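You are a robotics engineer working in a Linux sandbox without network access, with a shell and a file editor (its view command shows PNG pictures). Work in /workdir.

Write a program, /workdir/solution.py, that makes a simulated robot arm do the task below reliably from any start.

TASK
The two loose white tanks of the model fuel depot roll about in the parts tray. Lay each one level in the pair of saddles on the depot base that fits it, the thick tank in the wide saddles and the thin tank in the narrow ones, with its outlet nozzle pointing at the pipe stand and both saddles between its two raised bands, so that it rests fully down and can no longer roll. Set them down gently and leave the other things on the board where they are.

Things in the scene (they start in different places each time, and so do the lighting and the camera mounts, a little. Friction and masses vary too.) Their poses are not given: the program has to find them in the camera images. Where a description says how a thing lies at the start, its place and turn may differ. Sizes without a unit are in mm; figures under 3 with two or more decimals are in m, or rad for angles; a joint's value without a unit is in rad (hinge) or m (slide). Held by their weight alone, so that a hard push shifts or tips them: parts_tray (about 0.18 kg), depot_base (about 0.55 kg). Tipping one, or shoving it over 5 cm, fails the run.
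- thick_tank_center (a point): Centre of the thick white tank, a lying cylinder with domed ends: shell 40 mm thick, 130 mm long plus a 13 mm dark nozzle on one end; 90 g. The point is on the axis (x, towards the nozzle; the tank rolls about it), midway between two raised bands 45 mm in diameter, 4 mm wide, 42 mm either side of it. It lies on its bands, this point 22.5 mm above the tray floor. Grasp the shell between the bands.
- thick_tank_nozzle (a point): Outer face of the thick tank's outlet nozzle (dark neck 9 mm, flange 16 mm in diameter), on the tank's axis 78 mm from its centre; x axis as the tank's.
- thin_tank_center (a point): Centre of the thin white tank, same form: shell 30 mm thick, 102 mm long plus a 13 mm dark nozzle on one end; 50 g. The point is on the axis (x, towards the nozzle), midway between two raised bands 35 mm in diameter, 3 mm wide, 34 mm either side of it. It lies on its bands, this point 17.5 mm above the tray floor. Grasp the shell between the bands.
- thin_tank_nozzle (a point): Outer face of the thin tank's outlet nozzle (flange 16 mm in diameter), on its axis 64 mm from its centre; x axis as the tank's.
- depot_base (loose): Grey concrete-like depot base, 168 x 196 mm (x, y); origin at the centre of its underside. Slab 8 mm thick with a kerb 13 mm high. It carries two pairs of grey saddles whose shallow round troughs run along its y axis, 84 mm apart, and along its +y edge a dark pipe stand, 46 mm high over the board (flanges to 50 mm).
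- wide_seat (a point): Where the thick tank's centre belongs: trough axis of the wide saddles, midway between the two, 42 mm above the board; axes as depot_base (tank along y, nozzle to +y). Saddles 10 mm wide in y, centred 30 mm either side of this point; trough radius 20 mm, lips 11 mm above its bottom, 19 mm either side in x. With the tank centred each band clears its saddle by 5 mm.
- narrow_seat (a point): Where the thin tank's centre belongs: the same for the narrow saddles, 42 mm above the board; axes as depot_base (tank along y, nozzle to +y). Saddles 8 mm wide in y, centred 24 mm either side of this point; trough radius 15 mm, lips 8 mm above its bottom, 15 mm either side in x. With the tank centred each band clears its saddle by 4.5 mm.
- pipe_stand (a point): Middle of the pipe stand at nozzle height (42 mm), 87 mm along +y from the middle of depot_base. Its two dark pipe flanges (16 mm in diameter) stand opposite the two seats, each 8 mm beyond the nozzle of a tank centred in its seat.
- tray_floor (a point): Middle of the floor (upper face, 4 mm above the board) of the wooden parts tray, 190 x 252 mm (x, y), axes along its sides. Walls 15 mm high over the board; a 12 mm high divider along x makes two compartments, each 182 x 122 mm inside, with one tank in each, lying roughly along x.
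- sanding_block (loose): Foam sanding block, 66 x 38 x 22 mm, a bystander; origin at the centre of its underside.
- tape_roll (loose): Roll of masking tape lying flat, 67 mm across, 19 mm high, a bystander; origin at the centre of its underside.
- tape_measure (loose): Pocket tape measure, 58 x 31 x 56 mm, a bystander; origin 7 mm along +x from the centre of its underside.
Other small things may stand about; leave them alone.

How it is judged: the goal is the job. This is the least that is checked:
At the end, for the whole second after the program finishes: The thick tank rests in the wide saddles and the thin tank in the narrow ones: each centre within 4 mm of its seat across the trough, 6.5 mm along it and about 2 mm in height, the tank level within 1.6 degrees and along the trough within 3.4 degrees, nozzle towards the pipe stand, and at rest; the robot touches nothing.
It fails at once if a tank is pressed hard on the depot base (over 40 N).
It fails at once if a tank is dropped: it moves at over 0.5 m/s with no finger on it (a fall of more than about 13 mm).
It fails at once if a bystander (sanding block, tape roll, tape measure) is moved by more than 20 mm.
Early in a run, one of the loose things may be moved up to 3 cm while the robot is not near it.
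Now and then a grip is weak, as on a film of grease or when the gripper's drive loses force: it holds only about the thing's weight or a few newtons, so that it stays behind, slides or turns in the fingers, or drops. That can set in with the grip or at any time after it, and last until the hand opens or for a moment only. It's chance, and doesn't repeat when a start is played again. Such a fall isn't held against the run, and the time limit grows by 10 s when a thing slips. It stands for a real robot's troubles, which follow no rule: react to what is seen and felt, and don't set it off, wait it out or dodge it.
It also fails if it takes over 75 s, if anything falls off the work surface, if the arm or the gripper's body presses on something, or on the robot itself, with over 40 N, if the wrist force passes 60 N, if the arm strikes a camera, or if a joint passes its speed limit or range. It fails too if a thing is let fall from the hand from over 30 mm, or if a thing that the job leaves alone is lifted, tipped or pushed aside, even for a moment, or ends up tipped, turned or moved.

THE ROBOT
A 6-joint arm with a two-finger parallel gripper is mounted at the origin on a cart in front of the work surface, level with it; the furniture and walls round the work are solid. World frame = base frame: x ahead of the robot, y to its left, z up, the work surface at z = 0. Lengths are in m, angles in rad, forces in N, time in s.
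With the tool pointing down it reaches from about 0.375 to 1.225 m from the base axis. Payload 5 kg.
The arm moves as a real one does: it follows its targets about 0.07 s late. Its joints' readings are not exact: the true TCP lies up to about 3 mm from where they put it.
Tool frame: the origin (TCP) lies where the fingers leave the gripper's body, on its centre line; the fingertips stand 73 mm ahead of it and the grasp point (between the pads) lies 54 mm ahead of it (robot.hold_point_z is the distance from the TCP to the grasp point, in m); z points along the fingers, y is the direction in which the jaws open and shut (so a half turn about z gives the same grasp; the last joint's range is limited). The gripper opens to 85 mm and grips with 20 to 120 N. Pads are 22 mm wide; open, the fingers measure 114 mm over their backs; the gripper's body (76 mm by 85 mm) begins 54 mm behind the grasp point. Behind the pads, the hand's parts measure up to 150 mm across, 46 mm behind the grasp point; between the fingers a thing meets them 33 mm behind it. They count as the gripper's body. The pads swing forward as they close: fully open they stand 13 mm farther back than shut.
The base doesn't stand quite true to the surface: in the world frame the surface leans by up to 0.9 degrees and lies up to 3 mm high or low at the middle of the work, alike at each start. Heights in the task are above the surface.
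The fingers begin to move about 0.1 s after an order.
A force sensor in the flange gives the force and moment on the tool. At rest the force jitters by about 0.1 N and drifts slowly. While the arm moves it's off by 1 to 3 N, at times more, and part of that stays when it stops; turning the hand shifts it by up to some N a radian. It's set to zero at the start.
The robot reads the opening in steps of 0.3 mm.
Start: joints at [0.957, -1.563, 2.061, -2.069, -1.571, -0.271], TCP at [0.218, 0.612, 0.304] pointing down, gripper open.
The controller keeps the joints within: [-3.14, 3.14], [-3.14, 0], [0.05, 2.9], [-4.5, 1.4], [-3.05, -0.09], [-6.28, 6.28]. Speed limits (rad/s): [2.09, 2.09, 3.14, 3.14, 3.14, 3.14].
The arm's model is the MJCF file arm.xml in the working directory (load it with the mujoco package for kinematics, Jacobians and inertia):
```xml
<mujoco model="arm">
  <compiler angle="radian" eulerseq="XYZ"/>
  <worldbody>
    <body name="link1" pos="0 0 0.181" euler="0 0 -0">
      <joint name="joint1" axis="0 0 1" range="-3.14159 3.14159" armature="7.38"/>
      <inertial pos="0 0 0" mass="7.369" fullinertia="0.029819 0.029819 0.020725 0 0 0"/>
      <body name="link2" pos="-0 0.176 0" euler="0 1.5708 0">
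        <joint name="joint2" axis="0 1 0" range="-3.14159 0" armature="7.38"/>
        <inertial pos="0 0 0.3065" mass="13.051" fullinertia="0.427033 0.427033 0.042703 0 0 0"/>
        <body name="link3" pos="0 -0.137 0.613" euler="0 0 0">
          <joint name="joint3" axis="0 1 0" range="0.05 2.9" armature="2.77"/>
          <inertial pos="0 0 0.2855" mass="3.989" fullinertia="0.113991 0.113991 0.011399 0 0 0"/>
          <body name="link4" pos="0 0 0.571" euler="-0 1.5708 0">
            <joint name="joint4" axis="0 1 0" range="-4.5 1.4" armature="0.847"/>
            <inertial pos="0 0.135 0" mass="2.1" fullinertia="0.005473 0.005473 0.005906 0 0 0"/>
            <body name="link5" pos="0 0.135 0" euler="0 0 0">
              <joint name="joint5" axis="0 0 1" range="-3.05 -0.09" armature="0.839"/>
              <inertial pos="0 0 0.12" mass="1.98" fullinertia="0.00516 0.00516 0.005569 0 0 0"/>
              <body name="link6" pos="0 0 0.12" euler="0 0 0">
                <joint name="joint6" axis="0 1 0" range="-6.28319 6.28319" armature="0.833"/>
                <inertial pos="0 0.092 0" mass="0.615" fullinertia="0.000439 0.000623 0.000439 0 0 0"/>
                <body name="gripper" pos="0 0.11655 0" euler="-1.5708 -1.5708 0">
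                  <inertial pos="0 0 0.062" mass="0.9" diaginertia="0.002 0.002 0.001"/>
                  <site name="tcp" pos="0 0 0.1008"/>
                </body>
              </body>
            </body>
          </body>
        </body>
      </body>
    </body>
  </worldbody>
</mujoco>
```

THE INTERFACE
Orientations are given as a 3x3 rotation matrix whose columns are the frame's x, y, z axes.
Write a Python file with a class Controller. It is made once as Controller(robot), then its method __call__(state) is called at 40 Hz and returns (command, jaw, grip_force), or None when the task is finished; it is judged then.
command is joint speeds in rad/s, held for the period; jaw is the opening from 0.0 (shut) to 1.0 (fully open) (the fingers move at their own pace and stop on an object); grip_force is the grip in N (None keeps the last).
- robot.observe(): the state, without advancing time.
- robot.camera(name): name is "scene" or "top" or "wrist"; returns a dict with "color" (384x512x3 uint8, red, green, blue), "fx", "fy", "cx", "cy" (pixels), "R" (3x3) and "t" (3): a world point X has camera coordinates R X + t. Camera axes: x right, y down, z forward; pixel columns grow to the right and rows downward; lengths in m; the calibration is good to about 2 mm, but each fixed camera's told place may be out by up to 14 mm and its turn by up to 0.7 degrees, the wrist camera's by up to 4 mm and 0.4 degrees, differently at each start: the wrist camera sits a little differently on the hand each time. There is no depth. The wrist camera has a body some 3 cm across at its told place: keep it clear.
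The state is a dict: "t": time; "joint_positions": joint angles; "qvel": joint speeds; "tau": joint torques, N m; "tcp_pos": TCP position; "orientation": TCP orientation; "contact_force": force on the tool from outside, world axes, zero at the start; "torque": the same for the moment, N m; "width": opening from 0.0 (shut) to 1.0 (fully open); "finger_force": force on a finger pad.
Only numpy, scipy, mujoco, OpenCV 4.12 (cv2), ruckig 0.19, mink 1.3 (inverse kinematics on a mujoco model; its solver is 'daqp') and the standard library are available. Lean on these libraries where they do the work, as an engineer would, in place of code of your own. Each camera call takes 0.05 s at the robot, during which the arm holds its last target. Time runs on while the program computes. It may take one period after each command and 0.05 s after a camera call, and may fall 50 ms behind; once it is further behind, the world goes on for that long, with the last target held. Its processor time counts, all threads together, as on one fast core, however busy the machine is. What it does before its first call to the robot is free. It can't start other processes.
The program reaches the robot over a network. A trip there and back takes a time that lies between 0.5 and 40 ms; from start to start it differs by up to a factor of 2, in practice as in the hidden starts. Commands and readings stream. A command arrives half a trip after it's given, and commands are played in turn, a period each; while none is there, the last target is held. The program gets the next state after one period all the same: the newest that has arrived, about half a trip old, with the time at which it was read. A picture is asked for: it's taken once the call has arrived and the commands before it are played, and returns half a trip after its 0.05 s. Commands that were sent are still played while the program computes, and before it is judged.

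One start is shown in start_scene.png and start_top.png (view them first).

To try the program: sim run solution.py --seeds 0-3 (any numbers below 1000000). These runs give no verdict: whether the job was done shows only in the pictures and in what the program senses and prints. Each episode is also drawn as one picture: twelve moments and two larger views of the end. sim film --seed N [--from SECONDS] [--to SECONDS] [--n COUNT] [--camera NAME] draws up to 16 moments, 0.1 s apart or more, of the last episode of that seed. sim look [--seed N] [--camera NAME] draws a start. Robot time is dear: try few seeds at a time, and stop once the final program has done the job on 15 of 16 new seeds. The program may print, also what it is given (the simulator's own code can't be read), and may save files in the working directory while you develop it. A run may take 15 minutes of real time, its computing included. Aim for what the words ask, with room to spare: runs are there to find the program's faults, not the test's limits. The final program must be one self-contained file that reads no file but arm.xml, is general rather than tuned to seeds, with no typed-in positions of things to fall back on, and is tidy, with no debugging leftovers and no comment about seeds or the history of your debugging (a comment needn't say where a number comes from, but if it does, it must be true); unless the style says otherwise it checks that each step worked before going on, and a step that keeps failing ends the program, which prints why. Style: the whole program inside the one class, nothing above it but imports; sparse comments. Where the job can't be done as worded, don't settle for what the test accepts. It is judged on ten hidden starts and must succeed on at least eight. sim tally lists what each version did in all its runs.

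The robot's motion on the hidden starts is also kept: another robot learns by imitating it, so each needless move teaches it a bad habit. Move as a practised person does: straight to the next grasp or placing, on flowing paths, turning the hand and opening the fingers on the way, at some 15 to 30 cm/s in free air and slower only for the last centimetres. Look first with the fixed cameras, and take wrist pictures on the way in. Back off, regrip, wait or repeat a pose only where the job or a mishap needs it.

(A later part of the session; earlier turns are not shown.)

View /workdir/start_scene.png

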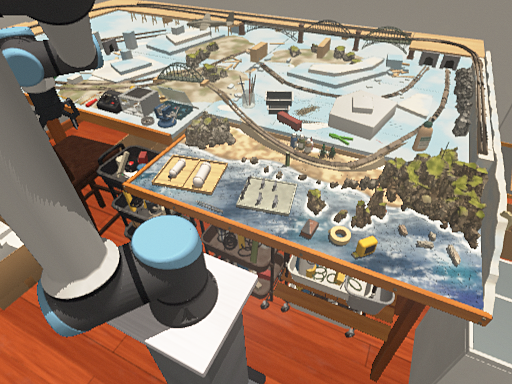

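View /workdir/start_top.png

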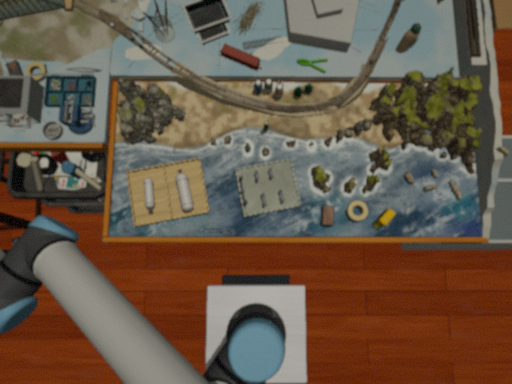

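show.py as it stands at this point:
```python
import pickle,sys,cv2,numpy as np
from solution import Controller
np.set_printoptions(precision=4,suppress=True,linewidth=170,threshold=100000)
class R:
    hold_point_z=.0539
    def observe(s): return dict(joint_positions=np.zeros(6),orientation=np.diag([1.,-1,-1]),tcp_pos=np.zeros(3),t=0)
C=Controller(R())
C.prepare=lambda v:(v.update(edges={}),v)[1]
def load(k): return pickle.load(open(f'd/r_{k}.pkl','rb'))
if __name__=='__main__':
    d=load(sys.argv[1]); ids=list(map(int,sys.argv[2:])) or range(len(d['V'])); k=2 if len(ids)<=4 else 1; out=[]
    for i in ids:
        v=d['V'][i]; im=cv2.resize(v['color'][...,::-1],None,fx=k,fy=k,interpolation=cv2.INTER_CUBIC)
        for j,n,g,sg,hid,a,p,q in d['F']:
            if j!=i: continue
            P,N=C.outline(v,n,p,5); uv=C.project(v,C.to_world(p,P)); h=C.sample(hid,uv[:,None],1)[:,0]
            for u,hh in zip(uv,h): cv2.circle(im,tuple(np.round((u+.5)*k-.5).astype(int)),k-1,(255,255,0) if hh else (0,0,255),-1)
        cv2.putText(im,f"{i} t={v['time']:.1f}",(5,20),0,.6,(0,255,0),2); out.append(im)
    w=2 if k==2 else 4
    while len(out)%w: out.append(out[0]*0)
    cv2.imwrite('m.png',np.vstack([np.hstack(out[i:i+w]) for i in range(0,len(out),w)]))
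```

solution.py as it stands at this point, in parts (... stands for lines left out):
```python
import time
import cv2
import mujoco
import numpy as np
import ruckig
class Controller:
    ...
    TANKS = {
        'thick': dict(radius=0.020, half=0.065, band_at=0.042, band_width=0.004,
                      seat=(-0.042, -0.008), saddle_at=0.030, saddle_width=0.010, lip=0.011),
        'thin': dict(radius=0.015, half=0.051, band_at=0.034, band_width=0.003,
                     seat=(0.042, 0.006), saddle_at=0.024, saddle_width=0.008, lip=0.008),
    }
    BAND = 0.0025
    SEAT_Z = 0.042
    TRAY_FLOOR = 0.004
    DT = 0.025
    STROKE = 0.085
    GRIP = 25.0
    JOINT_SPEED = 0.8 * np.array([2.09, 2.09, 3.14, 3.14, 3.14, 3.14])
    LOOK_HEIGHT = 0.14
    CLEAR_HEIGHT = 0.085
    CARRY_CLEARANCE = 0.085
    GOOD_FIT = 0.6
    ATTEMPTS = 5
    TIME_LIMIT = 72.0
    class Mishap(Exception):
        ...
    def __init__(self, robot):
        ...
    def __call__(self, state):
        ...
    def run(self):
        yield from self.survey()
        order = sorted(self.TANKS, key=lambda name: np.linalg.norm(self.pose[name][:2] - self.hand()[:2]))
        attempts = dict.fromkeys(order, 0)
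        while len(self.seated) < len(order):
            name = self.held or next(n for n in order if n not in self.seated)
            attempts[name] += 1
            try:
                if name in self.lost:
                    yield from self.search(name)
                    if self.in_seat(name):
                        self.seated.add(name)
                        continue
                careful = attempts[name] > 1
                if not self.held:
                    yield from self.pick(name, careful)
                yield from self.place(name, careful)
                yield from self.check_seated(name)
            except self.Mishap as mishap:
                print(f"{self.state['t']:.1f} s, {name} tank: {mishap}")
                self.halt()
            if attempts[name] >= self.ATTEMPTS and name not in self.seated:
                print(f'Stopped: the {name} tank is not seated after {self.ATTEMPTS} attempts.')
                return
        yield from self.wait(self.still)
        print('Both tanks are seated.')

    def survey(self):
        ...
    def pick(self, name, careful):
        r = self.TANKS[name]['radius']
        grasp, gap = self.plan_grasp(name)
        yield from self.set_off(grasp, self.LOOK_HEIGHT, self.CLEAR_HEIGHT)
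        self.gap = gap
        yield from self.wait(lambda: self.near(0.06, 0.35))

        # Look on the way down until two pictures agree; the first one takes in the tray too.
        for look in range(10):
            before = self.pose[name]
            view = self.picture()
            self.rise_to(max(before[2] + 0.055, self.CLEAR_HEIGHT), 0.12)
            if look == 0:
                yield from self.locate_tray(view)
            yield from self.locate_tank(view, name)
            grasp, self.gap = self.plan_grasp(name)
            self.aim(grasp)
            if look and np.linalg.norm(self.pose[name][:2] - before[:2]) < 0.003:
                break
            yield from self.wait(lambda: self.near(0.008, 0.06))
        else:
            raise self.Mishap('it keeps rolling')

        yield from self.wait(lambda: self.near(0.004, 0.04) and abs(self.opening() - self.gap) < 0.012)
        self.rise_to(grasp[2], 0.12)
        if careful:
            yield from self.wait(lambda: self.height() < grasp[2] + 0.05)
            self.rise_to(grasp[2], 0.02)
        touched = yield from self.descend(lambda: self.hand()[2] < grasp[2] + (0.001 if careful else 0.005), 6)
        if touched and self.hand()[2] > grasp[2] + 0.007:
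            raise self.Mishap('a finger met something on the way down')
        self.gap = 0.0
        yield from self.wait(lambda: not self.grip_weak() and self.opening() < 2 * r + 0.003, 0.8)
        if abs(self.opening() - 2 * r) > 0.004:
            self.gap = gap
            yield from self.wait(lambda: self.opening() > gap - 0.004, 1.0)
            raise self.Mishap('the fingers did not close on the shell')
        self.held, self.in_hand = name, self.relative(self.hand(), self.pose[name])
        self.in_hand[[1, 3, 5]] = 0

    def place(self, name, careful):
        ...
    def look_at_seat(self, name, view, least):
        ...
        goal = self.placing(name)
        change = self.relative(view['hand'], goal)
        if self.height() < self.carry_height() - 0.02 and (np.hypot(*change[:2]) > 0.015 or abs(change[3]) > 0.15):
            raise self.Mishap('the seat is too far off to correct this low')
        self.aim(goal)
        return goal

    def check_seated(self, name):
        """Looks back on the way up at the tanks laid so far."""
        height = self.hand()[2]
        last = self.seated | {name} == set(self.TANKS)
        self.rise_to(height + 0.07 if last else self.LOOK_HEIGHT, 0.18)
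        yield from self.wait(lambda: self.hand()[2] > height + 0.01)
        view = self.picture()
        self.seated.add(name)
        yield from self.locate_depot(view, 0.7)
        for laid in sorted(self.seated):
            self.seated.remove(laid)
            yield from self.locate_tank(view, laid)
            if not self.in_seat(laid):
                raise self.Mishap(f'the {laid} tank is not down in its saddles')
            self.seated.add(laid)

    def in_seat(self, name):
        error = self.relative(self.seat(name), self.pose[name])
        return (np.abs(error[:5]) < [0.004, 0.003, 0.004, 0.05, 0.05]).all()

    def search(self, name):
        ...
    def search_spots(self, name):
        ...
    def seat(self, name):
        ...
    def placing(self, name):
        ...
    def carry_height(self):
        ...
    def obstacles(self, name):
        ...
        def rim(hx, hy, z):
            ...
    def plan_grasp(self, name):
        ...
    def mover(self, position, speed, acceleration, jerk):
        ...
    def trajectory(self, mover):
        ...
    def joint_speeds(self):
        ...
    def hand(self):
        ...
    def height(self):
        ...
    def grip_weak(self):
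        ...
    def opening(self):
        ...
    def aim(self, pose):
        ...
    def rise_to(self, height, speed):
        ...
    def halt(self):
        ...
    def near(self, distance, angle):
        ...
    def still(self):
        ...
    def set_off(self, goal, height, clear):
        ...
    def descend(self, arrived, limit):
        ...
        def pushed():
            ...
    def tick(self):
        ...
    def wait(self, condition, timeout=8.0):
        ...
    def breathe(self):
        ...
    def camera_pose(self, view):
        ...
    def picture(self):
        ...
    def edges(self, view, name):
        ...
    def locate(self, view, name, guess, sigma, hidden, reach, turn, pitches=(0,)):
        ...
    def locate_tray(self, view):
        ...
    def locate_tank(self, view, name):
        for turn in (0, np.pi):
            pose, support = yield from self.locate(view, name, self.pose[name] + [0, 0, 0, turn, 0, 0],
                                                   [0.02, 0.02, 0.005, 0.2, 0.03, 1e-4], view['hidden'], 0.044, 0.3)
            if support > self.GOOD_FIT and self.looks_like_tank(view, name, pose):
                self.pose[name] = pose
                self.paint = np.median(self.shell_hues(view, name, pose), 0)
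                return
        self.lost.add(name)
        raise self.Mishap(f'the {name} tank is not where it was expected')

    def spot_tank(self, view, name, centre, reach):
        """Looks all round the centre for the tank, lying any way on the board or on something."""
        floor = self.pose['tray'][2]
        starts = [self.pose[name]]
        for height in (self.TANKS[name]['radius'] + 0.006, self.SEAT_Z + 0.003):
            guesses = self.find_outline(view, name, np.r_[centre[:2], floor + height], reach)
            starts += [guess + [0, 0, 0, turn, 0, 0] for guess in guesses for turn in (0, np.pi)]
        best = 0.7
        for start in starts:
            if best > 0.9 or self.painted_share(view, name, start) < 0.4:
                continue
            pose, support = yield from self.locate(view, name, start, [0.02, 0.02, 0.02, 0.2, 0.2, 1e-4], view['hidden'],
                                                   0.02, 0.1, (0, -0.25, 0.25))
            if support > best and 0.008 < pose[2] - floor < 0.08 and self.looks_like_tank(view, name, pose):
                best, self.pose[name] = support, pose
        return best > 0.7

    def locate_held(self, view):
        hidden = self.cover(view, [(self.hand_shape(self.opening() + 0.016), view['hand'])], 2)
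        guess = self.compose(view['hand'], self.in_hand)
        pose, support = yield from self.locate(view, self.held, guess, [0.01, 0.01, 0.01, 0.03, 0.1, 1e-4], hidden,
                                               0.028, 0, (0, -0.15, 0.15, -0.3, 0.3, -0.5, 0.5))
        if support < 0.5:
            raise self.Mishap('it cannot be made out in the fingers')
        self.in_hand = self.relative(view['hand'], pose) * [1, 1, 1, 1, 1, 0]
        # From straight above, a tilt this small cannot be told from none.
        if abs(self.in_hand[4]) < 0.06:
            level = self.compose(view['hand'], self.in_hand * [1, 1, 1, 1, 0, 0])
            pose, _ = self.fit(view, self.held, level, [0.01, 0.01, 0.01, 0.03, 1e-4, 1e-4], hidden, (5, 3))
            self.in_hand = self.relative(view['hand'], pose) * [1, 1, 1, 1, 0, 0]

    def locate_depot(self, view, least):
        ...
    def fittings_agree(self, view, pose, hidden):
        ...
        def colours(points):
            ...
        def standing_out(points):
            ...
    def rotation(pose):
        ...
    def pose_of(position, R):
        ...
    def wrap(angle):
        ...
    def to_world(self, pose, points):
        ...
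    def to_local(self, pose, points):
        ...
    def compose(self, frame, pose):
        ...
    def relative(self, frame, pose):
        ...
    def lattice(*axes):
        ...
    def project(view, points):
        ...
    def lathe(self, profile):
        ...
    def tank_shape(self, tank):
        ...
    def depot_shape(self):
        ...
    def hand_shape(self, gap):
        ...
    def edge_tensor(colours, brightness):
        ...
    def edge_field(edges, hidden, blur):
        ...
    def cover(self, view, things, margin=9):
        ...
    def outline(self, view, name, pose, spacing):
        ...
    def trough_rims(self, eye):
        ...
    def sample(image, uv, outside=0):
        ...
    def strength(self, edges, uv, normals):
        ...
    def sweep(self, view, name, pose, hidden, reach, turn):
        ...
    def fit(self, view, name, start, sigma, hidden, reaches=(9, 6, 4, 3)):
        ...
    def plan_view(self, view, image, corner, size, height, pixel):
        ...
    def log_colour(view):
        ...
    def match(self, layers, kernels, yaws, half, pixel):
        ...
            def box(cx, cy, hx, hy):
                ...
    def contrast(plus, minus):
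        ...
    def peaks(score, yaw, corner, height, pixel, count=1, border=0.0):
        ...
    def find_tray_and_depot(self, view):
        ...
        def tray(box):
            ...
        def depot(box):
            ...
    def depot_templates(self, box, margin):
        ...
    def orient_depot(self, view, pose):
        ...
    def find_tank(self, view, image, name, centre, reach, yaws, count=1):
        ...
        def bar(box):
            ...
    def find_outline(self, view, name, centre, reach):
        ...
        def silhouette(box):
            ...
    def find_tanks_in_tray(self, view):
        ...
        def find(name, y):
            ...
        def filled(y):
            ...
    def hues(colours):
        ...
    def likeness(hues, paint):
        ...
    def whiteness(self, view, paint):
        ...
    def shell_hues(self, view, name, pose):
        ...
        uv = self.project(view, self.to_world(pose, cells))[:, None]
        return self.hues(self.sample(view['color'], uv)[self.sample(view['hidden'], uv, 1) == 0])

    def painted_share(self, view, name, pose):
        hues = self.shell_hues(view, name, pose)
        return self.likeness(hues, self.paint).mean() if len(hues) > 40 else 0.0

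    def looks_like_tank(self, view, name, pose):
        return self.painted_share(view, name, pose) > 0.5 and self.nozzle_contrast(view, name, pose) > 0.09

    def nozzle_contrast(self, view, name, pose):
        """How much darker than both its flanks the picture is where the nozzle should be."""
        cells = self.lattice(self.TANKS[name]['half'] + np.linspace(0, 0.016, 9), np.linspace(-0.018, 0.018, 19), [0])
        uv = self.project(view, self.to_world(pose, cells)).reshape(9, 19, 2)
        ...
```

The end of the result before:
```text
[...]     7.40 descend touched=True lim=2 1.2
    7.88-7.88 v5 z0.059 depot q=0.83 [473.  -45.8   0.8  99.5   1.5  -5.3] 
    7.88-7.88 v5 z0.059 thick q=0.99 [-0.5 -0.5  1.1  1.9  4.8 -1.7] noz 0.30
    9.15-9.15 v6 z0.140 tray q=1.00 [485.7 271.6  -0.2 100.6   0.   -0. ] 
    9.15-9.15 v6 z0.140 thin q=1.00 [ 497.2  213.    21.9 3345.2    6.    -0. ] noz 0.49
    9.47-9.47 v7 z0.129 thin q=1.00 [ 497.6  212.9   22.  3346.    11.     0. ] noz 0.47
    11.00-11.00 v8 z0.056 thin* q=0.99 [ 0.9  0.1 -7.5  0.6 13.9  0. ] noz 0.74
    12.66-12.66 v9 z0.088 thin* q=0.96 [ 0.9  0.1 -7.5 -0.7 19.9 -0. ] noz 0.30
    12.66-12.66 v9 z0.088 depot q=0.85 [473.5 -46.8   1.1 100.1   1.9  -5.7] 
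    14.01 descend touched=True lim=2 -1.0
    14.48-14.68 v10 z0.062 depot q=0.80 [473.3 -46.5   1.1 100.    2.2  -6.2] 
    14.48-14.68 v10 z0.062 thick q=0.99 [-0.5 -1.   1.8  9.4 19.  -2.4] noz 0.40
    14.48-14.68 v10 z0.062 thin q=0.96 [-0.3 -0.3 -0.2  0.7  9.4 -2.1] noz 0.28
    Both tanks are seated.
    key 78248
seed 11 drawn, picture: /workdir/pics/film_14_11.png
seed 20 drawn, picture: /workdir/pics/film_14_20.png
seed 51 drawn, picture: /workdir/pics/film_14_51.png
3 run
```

```bash
cd /workdir; python -c "
from show import *
d=load(77747)
for i,n,g,s,h,a,p,q in d['F']:
    if n in C.TANKS:
        v=d['V'][i]; uv=C.project(v,p[:3]).astype(int); print(i,n,np.median(C.shell_hues(v,n,p),0),v['color'][min(uv[1],383),min(uv[0],511)])
"
python - <<'E'
s=open('solution.py').read()
def rep(a,b):
    global s
    assert s.count(a)==1,(a,s.count(a)); s=s.replace(a,b)
rep("if support > self.GOOD_FIT and self.looks_like_tank(view, name, pose):","if support > self.GOOD_FIT and self.looks_like_tank(view, name, pose, support):")
rep("< 0.08 and self.looks_like_tank(view, name, pose):","< 0.08 and self.looks_like_tank(view, name, pose, support):")
rep("""    def looks_like_tank(self, view, name, pose):
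        return self.painted_share(view, name, pose) > 0.5 and self""","""    def looks_like_tank(self, view, name, pose, support):
        painted = support > 0.9 or self.painted_share(view, name, pose) > 0.4
        return painted and self""")
rep("""                self.paint = np.median(self.shell_hues(view, name, pose), 0)
""","")
rep("""        self.in_hand = self.relative(view['hand'], pose) * [1, 1, 1, 1, 1, 0]
""","""        self.in_hand = self.relative(view['hand'], pose) * [1, 1, 1, 1, 1, 0]
        self.paint = np.median(self.shell_hues(view, self.held, pose), 0)
""")
rep("[0.004, 0.003, 0.004, 0.05, 0.05]","[0.004, 0.003, 0.005, 0.05, 0.05]")
open('solution.py','w').write(s)
E
cat > inj.py <<'E'
_D=Controller
class Controller(_D):
    """Test only: leaves each tank once in a wrong place."""
    done=()
    def place(s,name,careful):
        if name in s.done:
            yield from super().place(name,careful); return
        first=not s.done; s.done+=(name,)
        yield from s.set_off(s.hand(),s.carry_height(),1)
        yield from s.locate_held(s.picture())
        g=SPOT(s,name,first); s.aim(g); yield from s.wait(s.still)
        s.rise_to(g[2]+.012,.1); yield from s.wait(s.still)
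        s.rise_to(0.01,.008); yield from s.descend(s.still,2)
        s.pose[name]=s.compose(s.hand(),s.in_hand)+[.02,.04,.06,.5,0,0]; s.held=None; s.gap=.06; s.lost.add(name)
        yield from s.wait(lambda:False,.5)
        raise s.Mishap('TEST left it')
def SPOT(s,name,first):
    if first:
        m=(s.pose['tray']+s.pose['depot'])/2; m[3:]=.3,0,0; m[2]+=.03; return m
    t=s.TANKS[name]
    return s.compose(s.pose['depot'],np.array([t['seat'][0]*1.05,t['seat'][1]-.011,.055,np.pi/2+.15,0,0]))*[1,1,1,1,0,0]
E
python mkdbg.py inj.py; sim run dbg.py --seeds 4 2>&1 | cut -c1-130
```

```text
0 thick [ 0.0718  0.0047 -0.0768] [147 137 127]
1 thick [ 0.0703  0.0058 -0.0744] [182 187 194]
2 thick [ 0.0713  0.0046 -0.0757] [126 118 109]
3 thick [ 0.0692  0.0065 -0.0748] [146 136 126]
4 thick [ 0.0704  0.0044 -0.0759] [147 137 125]
5 thick [ 0.0717  0.0062 -0.0761] [147 137 126]
6 thin [ 0.0188  0.016  -0.0523] [201 207 207]
6 thin [ 0.0204  0.016  -0.0536] [201 207 207]
7 thin [ 0.0485  0.0133 -0.0683] [174 179 185]
8 thin [ 0.0499  0.0123 -0.0666] [173 179 185]
9 thin [ 0.0593  0.0091 -0.07  ] [177 182 187]
10 thin [ 0.0696  0.0051 -0.0756] [115 107  98]
11 thin [ 0.0708  0.0066 -0.0759] [138 130 118]
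12 thick [ 0.07    0.0047 -0.0763] [122 114 104]
12 thin [ 0.0709  0.006  -0.0763] [139 130 120]
seed 4: ran (39.54 s, 2.37 s of it while the program computed)
  peaks (forces smoothed over 0.04 s; joint_speed as a share of its limit): {'wrist_N': 4.02, 'joint_speed': 0.61}
  printed:
    3.06-3.18 v0 z0.140 tray q=1.00 [483.6 -12.5  -0.  -65.8  -0.   -0. ] 
    3.06-3.18 v0 z0.140 thin q=0.98 [ 487.4   57.2   18.  3163.5    0.1    0. ] noz 0.76
    3.43-3.43 v1 z0.123 thin q=1.00 [ 486.5   56.7   17.3 3162.9    8.7    0. ] noz 0.68
    5.24-5.24 v2 z0.101 thin* q=0.98 [ 1.1  0.3 -7.3  2.1 14.  -0. ] noz 0.70
    11.07 descend touched=True lim=2 -28.8
    11.6 s, thin tank: TEST left it
    12.67-12.67 v3 z0.160 thin q=1.00 [489.2 170.6  13.7 300.6  21.5   0. ] noz 0.45
    12.67-12.67 v4 z0.160 tray q=0.91 [486.6 -11.4  -0.  -64.4  -0.   -0. ] 
    12.67-12.67 v4 z0.160 thin q=1.00 [489.2 170.5  13.5 299.9  22.3   0. ] noz 0.42
    14.07-14.07 v5 z0.131 thin q=1.00 [488.6 170.6  13.5 300.7  22.7   0. ] noz 0.45
    17.75-17.75 v6 z0.102 thin* q=0.98 [-0.7  0.1 -7.4  1.4 16.1  0. ] noz 0.65
    18.70-18.70 v7 z0.110 thin* q=0.98 [-0.8  0.2 -7.8  2.8 19.2 -0. ] noz 0.59
    18.70-18.88 v7 z0.110 depot q=0.76 [501.4 351.6  -5.1  52.3   0.5  -1. ] 
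    19.35-19.35 v8 z0.082 thin* q=0.89 [-0.8  0.2 -7.6  3.6 23.7 -0. ] noz 0.59
    19.35-19.35 v8 z0.082 depot q=0.87 [501.5 351.3  -5.   51.5   0.8  -1.9] 
    20.71 descend touched=True lim=2 -0.9
    21.18-21.18 v9 z0.056 depot q=0.82 [501.3 351.4  -4.9  51.9   1.1  -2.8] 
    21.18-21.18 v9 z0.056 thin q=0.89 [-0.1 -0.2 -0.6 -0.7  6.9 -1.1] noz 0.63
    23.13-23.26 v10 z0.140 tray q=0.67 [483.5 -14.6  -0.  -65.4   0.   -0. ] 
    23.13-23.26 v10 z0.140 thick q=0.99 [ 471.1  -76.6   23.6 -115.8    6.     0. ] noz 0.71
    23.48-23.48 v11 z0.126 thick q=1.00 [ 470.2  -76.6   23.1 -116.3   15.7    0. ] noz 0.67
    25.28-25.28 v12 z0.096 thick* q=0.98 [-0.4  0.1 -2.   1.5 16.3  0. ] noz 0.77
    29.71 descend touched=True lim=2 10.6
    30.2 s, thick tank: TEST left it
    31.16-32.18 v13 z0.160 thick q=0.37 [ 470.   388.4  104.6 2291.6  256.4   -0.2] noz 0.51
    31.16-32.18 v13 z0.160 thick q=0.93 [-13.4  -1.    0.7   1.2 -32.   -1.1] noz 0.56
    32.18-32.26 v14 z0.160 tray q=0.00 [486.6 -11.4  -0.  -64.4  -0.   -0. ] 
    32.18-32.26 v14 z0.160 thick q=0.94 [-13.5  -1.1   0.7   1.4 -33.5  -1.1] noz 0.55
    32.66-32.66 v15 z0.131 thick q=0.93 [-13.   -0.7   1.2   2.  -34.2  -1.1] noz 0.60
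    36.09-36.09 v16 z0.097 thick* q=0.91 [ -5.8   0.1  -1.4   3.  -36.2   0. ] noz 0.59
    36.67-36.67 v17 z0.074 thick* q=0.91 [ -5.8   0.1  -1.5   2.8 -32.2   0. ] noz 0.59
    36.67-36.67 v17 z0.074 depot q=0.83 [501.9 352.4  -5.   53.8   1.2  -3.3] 
    37.29 descend touched=True lim=2 3.1
    37.77-37.77 v18 z0.053 depot q=0.81 [501.7 352.4  -4.8  53.3   1.2  -3.8] 
    37.77-37.77 v18 z0.053 thick q=0.91 [ 0.9 -0.3  0.8  3.7 10.7 -0.9] noz 0.59
    37.77-37.77 v18 z0.053 thin q=0.93 [ -0.4  -1.3  -3.3 -12.   -4.3  -1.1] noz 0.51
    Both tanks are seated.
    key 33818
seed 4 drawn, picture: /workdir/pics/film_15_4.png
1 run
```

```bash
cd /workdir; python - <<'E'
s=open('solution.py').read()
def rep(a,b):
    global s
    assert s.count(a)==1,(a,s.count(a)); s=s.replace(a,b)
rep("self.painted_share(view, name, start) < 0.4","self.painted_share(view, name, start) < 0.25")
rep("self.height() < grasp[2] + 0.05)","self.height() < grasp[2] + 0.035)")
rep("self.check_seated(name)","self.check_seated(name, careful)")
rep('''check_seated(self, name):
        """Looks back on the way up at the tanks laid so far."""''','''check_seated(self, name, careful):
        """Looks back at the tank on the way up; after a mishap, at its neighbour too."""''')
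rep("for laid in sorted(self.seated):","for laid in sorted(self.seated) if careful else [name]:")
rep("""            yield from self.locate_tank(view, name)
            grasp""","""            yield from self.locate_tank(view, name)
            if not careful:
                self.pose['tray'][2] = self.pose[name][2] - r - self.BAND - self.TRAY_FLOOR
            grasp""")
open('solution.py','w').write(s)
E
python mkdbg.py; sim run dbg.py --seeds 100-107 > b1.txt 2>&1; grep -vE "v[0-9]+ z" b1.txt | grep -v drawn; awk '/^seed/{print $1,$2} /q=0\.[0-7]/' b1.txt
```

```text
seed 100: ran (16.99 s, 0.68 s of it while the program computed)
  peaks (forces smoothed over 0.04 s; joint_speed as a share of its limit): {'wrist_N': 6.89, 'joint_speed': 0.5}
  printed:
    7.88 descend touched=True lim=2 1.4
    14.74 descend touched=True lim=2 -1.3
    Both tanks are seated.
    key 95486
seed 101: ran (16.62 s, 0.66 s of it while the program computed)
  peaks (forces smoothed over 0.04 s; joint_speed as a share of its limit): {'wrist_N': 8.76, 'joint_speed': 0.73}
  printed:
    7.77 descend touched=True lim=2 -0.3
    14.38 descend touched=True lim=2 1.2
    Both tanks are seated.
    key 33144
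seed 102: ran (16.32 s, 0.69 s of it while the program computed)
  peaks (forces smoothed over 0.04 s; joint_speed as a share of its limit): {'wrist_N': 12.5, 'joint_speed': 0.68}
  printed:
    7.76 descend touched=True lim=2 -0.4
    14.07 descend touched=True lim=2 0.4
    Both tanks are seated.
    key 25899
seed 103: ran (16.47 s, 0.67 s of it while the program computed)
  peaks (forces smoothed over 0.04 s; joint_speed as a share of its limit): {'wrist_N': 13.19, 'joint_speed': 0.7}
  printed:
    7.66 descend touched=True lim=2 -0.4
    14.22 descend touched=True lim=2 0.4
    Both tanks are seated.
    key 38812
seed 104: ran (16.08 s, 0.64 s of it while the program computed)
  peaks (forces smoothed over 0.04 s; joint_speed as a share of its limit): {'wrist_N': 12.56, 'joint_speed': 0.46}
  printed:
    7.33 descend touched=True lim=2 0.6
    13.83 descend touched=True lim=2 0.3
    Both tanks are seated.
    key 37758
seed 105: ran (16.19 s, 0.67 s of it while the program computed)
  peaks (forces smoothed over 0.04 s; joint_speed as a share of its limit): {'wrist_N': 9.82, 'joint_speed': 0.73}
  printed:
    7.88 descend touched=True lim=2 0.0
    13.94 descend touched=True lim=2 1.3
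    Both tanks are seated.
    key 42546
seed 106: ran (16.64 s, 0.67 s of it while the program computed)
  peaks (forces smoothed over 0.04 s; joint_speed as a share of its limit): {'wrist_N': 5.05, 'joint_speed': 0.52}
  printed:
    7.63 descend touched=True lim=2 0.9
    14.39 descend touched=True lim=2 -0.9
    Both tanks are seated.
    key 99821
seed 107: ran (18.35 s, 0.66 s of it while the program computed)
  peaks (forces smoothed over 0.04 s; joint_speed as a share of its limit): {'wrist_N': 6.14, 'joint_speed': 0.49}
  printed:
    8.64 descend touched=True lim=2 -0.8
    16.10 descend touched=True lim=2 0.9
    Both tanks are seated.
    key 49610
8 run
seed 100:
    2.15-2.40 v0 z0.141 thick q=0.72 [451.7 313.3  25.1  32.6  -1.2   0. ] noz 0.57
    6.18-6.33 v4 z0.108 depot q=0.62 [475.2 -28.    0.8  25.5  -0.3  -1.2] 
    6.88-7.08 v5 z0.075 depot q=0.76 [475.5 -26.1  -1.   15.    0.3  -2. ] 
    9.56-9.69 v7 z0.140 tray q=0.73 [454.7 249.5  -1.5 118.2  -0.    0. ] 
    15.22-15.39 v12 z0.063 depot q=0.76 [475.5 -27.2   0.4  13.3   0.   -3.3] 
seed 101:
seed 102:
    8.23-8.43 v5 z0.058 depot q=0.78 [440.5 -10.3  -4.1 -77.3  -0.2  -2.7] 
seed 103:
seed 104:
    14.31-14.51 v10 z0.062 depot q=0.77 [ 484.6  -44.4    0.3 -154.8    0.4   -3.6] 
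seed 105:
seed 106:
    14.87-15.04 v10 z0.061 depot q=0.77 [496.9 -69.1   0.8 185.5   2.3  -2.5] 
seed 107:
seed 100
seed 101
seed 102
seed 103
seed 104
seed 105
seed 106
seed 107
```

```bash
cd /workdir; grep -E "z0\.0[56].* (thin|thick) q" b1.txt | cut -c1-110; sed -n '/^seed 100: /,/key/p' b1.txt | cut -c1-110; python show.py 95486 0 4 5 12; python - <<'E'
from show import *
rows=[]
for k in (95486,49610,33144):
    d=load(k); L=d['L']; im=np.full((330,1800,3),255,np.uint8); t=L[:,0]
    sp=np.linalg.norm(np.gradient(L[:,1:4],t,axis=0),axis=1)
    for y,sc,col in ((sp,800,(0,0,255)),(L[:,3],1200,(255,0,0)),(abs(np.gradient(np.unwrap(L[:,4]),t)),100,(0,150,0)),(L[:,11],1200,(0,0,0))):
        cv2.polylines(im,[np.c_[t*100,320-y*sc].astype(np.int32)],False,col,1,cv2.LINE_AA)
    for v in d['V']: cv2.line(im,(int(v['time']*100),320),(int(v['time']*100),330),(0,0,0),2)
    cv2.line(im,(0,80),(1800,80),(200,200,200)); rows.append(im)
cv2.imwrite('m2.png',np.vstack(rows))
E
```

View /workdir/m2.png

View /workdir/m.png

```text
    8.36-8.36 v6 z0.056 thick q=0.91 [ 0.6 -0.2  0.   0.8  2.9  0. ] noz 0.64
    15.22-15.39 v12 z0.063 thin q=0.91 [-0.   0.  -0.7  0.4  5.7  0.4] noz 0.59
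    8.24-8.24 v5 z0.062 thin q=0.93 [-0.2 -0.2 -0.   0.8 13.2 -1.4] noz 0.47
    14.85-14.85 v10 z0.059 thick q=0.99 [-0.4 -0.2  1.   1.6  7.9 -2. ] noz 0.45
    8.23-8.43 v5 z0.058 thin q=0.89 [-0.2 -0.  -1.   0.4  9.   0.3] noz 0.89
    14.54-14.54 v10 z0.053 thick q=0.88 [-0.2 -0.  -0.2  1.5  9.5  0. ] noz 0.89
    8.13-8.13 v5 z0.060 thin q=0.92 [-0.2 -0.2 -0.5  0.9  9.5 -0.4] noz 0.50
    14.69-14.69 v10 z0.056 thick q=0.98 [-0.4 -0.2  0.3  2.   1.6 -0.9] noz 0.62
    7.80-7.80 v5 z0.058 thick q=1.00 [-0.2  0.   0.3  0.7  5.8 -0.5] noz 0.30
    14.31-14.51 v10 z0.062 thin q=0.98 [-0.1 -0.1  0.2  0.9 11.3 -0.5] noz 0.24
    8.36-8.36 v6 z0.060 thin q=0.95 [-0.1 -0.3 -0.8  0.2  6.2 -0.8] noz 0.56
    14.42-14.42 v11 z0.056 thick q=0.99 [-0.2 -0.2  0.7  0.8  0.4 -1.1] noz 0.65
    8.11-8.11 v5 z0.058 thick q=0.90 [-0.5 -0.5 -0.7  1.3  2.3 -2.1] noz 0.40
    14.87-15.04 v10 z0.061 thin q=0.86 [-0.1 -0.3 -0.7 -1.1  6.6 -2.3] noz 0.44
    9.12-9.12 v5 z0.058 thin q=0.94 [ 0.2 -0.3 -0.4  0.1  9.8 -1. ] noz 0.67
    16.57-16.57 v10 z0.054 thick q=0.99 [ 0.1 -0.4  0.9  2.5  7.7 -1. ] noz 0.78
seed 100: ran (16.99 s, 0.68 s of it while the program computed)
  peaks (forces smoothed over 0.04 s; joint_speed as a share of its limit): {'wrist_N': 6.89, 'joint_speed': 0
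  printed:
    2.15-2.27 v0 z0.141 tray q=0.94 [456.2 244.4  -0.7  76.3  -0.    0. ] 
    2.15-2.40 v0 z0.141 thick q=0.72 [451.7 313.3  25.1  32.6  -1.2   0. ] noz 0.57
    2.73-2.88 v1 z0.101 thick q=1.00 [448.8 319.7  24.2  29.9   7.4   0. ] noz 0.66
    2.91-2.91 v2 z0.089 thick q=1.00 [448.7 319.5  25.   31.5  11.8   0. ] noz 0.66
    4.53-4.53 v3 z0.052 thick* q=1.00 [-0.5  0.6 -1.5 -3.3  3.8  0. ] noz 0.70
    6.18-6.18 v4 z0.108 thick* q=0.93 [-0.5  0.6 -1.1 -3.   8.3  0. ] noz 0.26
    6.18-6.33 v4 z0.108 depot q=0.62 [475.2 -28.    0.8  25.5  -0.3  -1.2] 
    6.88-6.88 v5 z0.075 thick* q=0.93 [-0.6  0.6 -1.3 -3.2  9.8 -0. ] noz 0.51
    6.88-7.08 v5 z0.075 depot q=0.76 [475.5 -26.1  -1.   15.    0.3  -2. ] 
    7.88 descend touched=True lim=2 1.4
    8.36-8.36 v6 z0.056 depot q=0.81 [475.2 -26.9   2.   14.2   0.   -3.5] 
    8.36-8.36 v6 z0.056 thick q=0.91 [ 0.6 -0.2  0.   0.8  2.9  0. ] noz 0.64
    9.56-9.69 v7 z0.140 tray q=0.73 [454.7 249.5  -1.5 118.2  -0.    0. ] 
    9.56-9.69 v7 z0.140 thin q=0.80 [ 472.1  194.9   20.3 3240.6    3.9    0. ] noz 0.61
    9.92-9.92 v8 z0.126 thin q=0.96 [ 472.8  194.5   19.1 3228.    12.9    0. ] noz 0.46
    11.44-11.44 v9 z0.051 thin* q=0.99 [ 1.2  0.7 -5.3 -3.4  9.9 -0. ] noz 0.55
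    13.07-13.07 v10 z0.087 thin* q=0.93 [  1.1   0.7 -10.7  -4.2  62.9  -0. ] noz 0.57
    13.07-13.07 v10 z0.087 depot q=0.82 [475.6 -27.4  -1.1  13.4   0.1  -4. ] 
    13.37-13.37 v11 z0.070 thin* q=0.91 [  1.1   0.7 -10.9  -4.9  62.9  -0. ] noz 0.58
    13.37-13.57 v11 z0.070 depot q=0.80 [475.5 -27.2  -0.2  13.1   0.   -3.5] 
    14.74 descend touched=True lim=2 -1.3
    15.22-15.39 v12 z0.063 depot q=0.76 [475.5 -27.2   0.4  13.3   0.   -3.3] 
    15.22-15.39 v12 z0.063 thin q=0.91 [-0.   0.  -0.7  0.4  5.7  0.4] noz 0.59
    Both tanks are seated.
    key 95486
```

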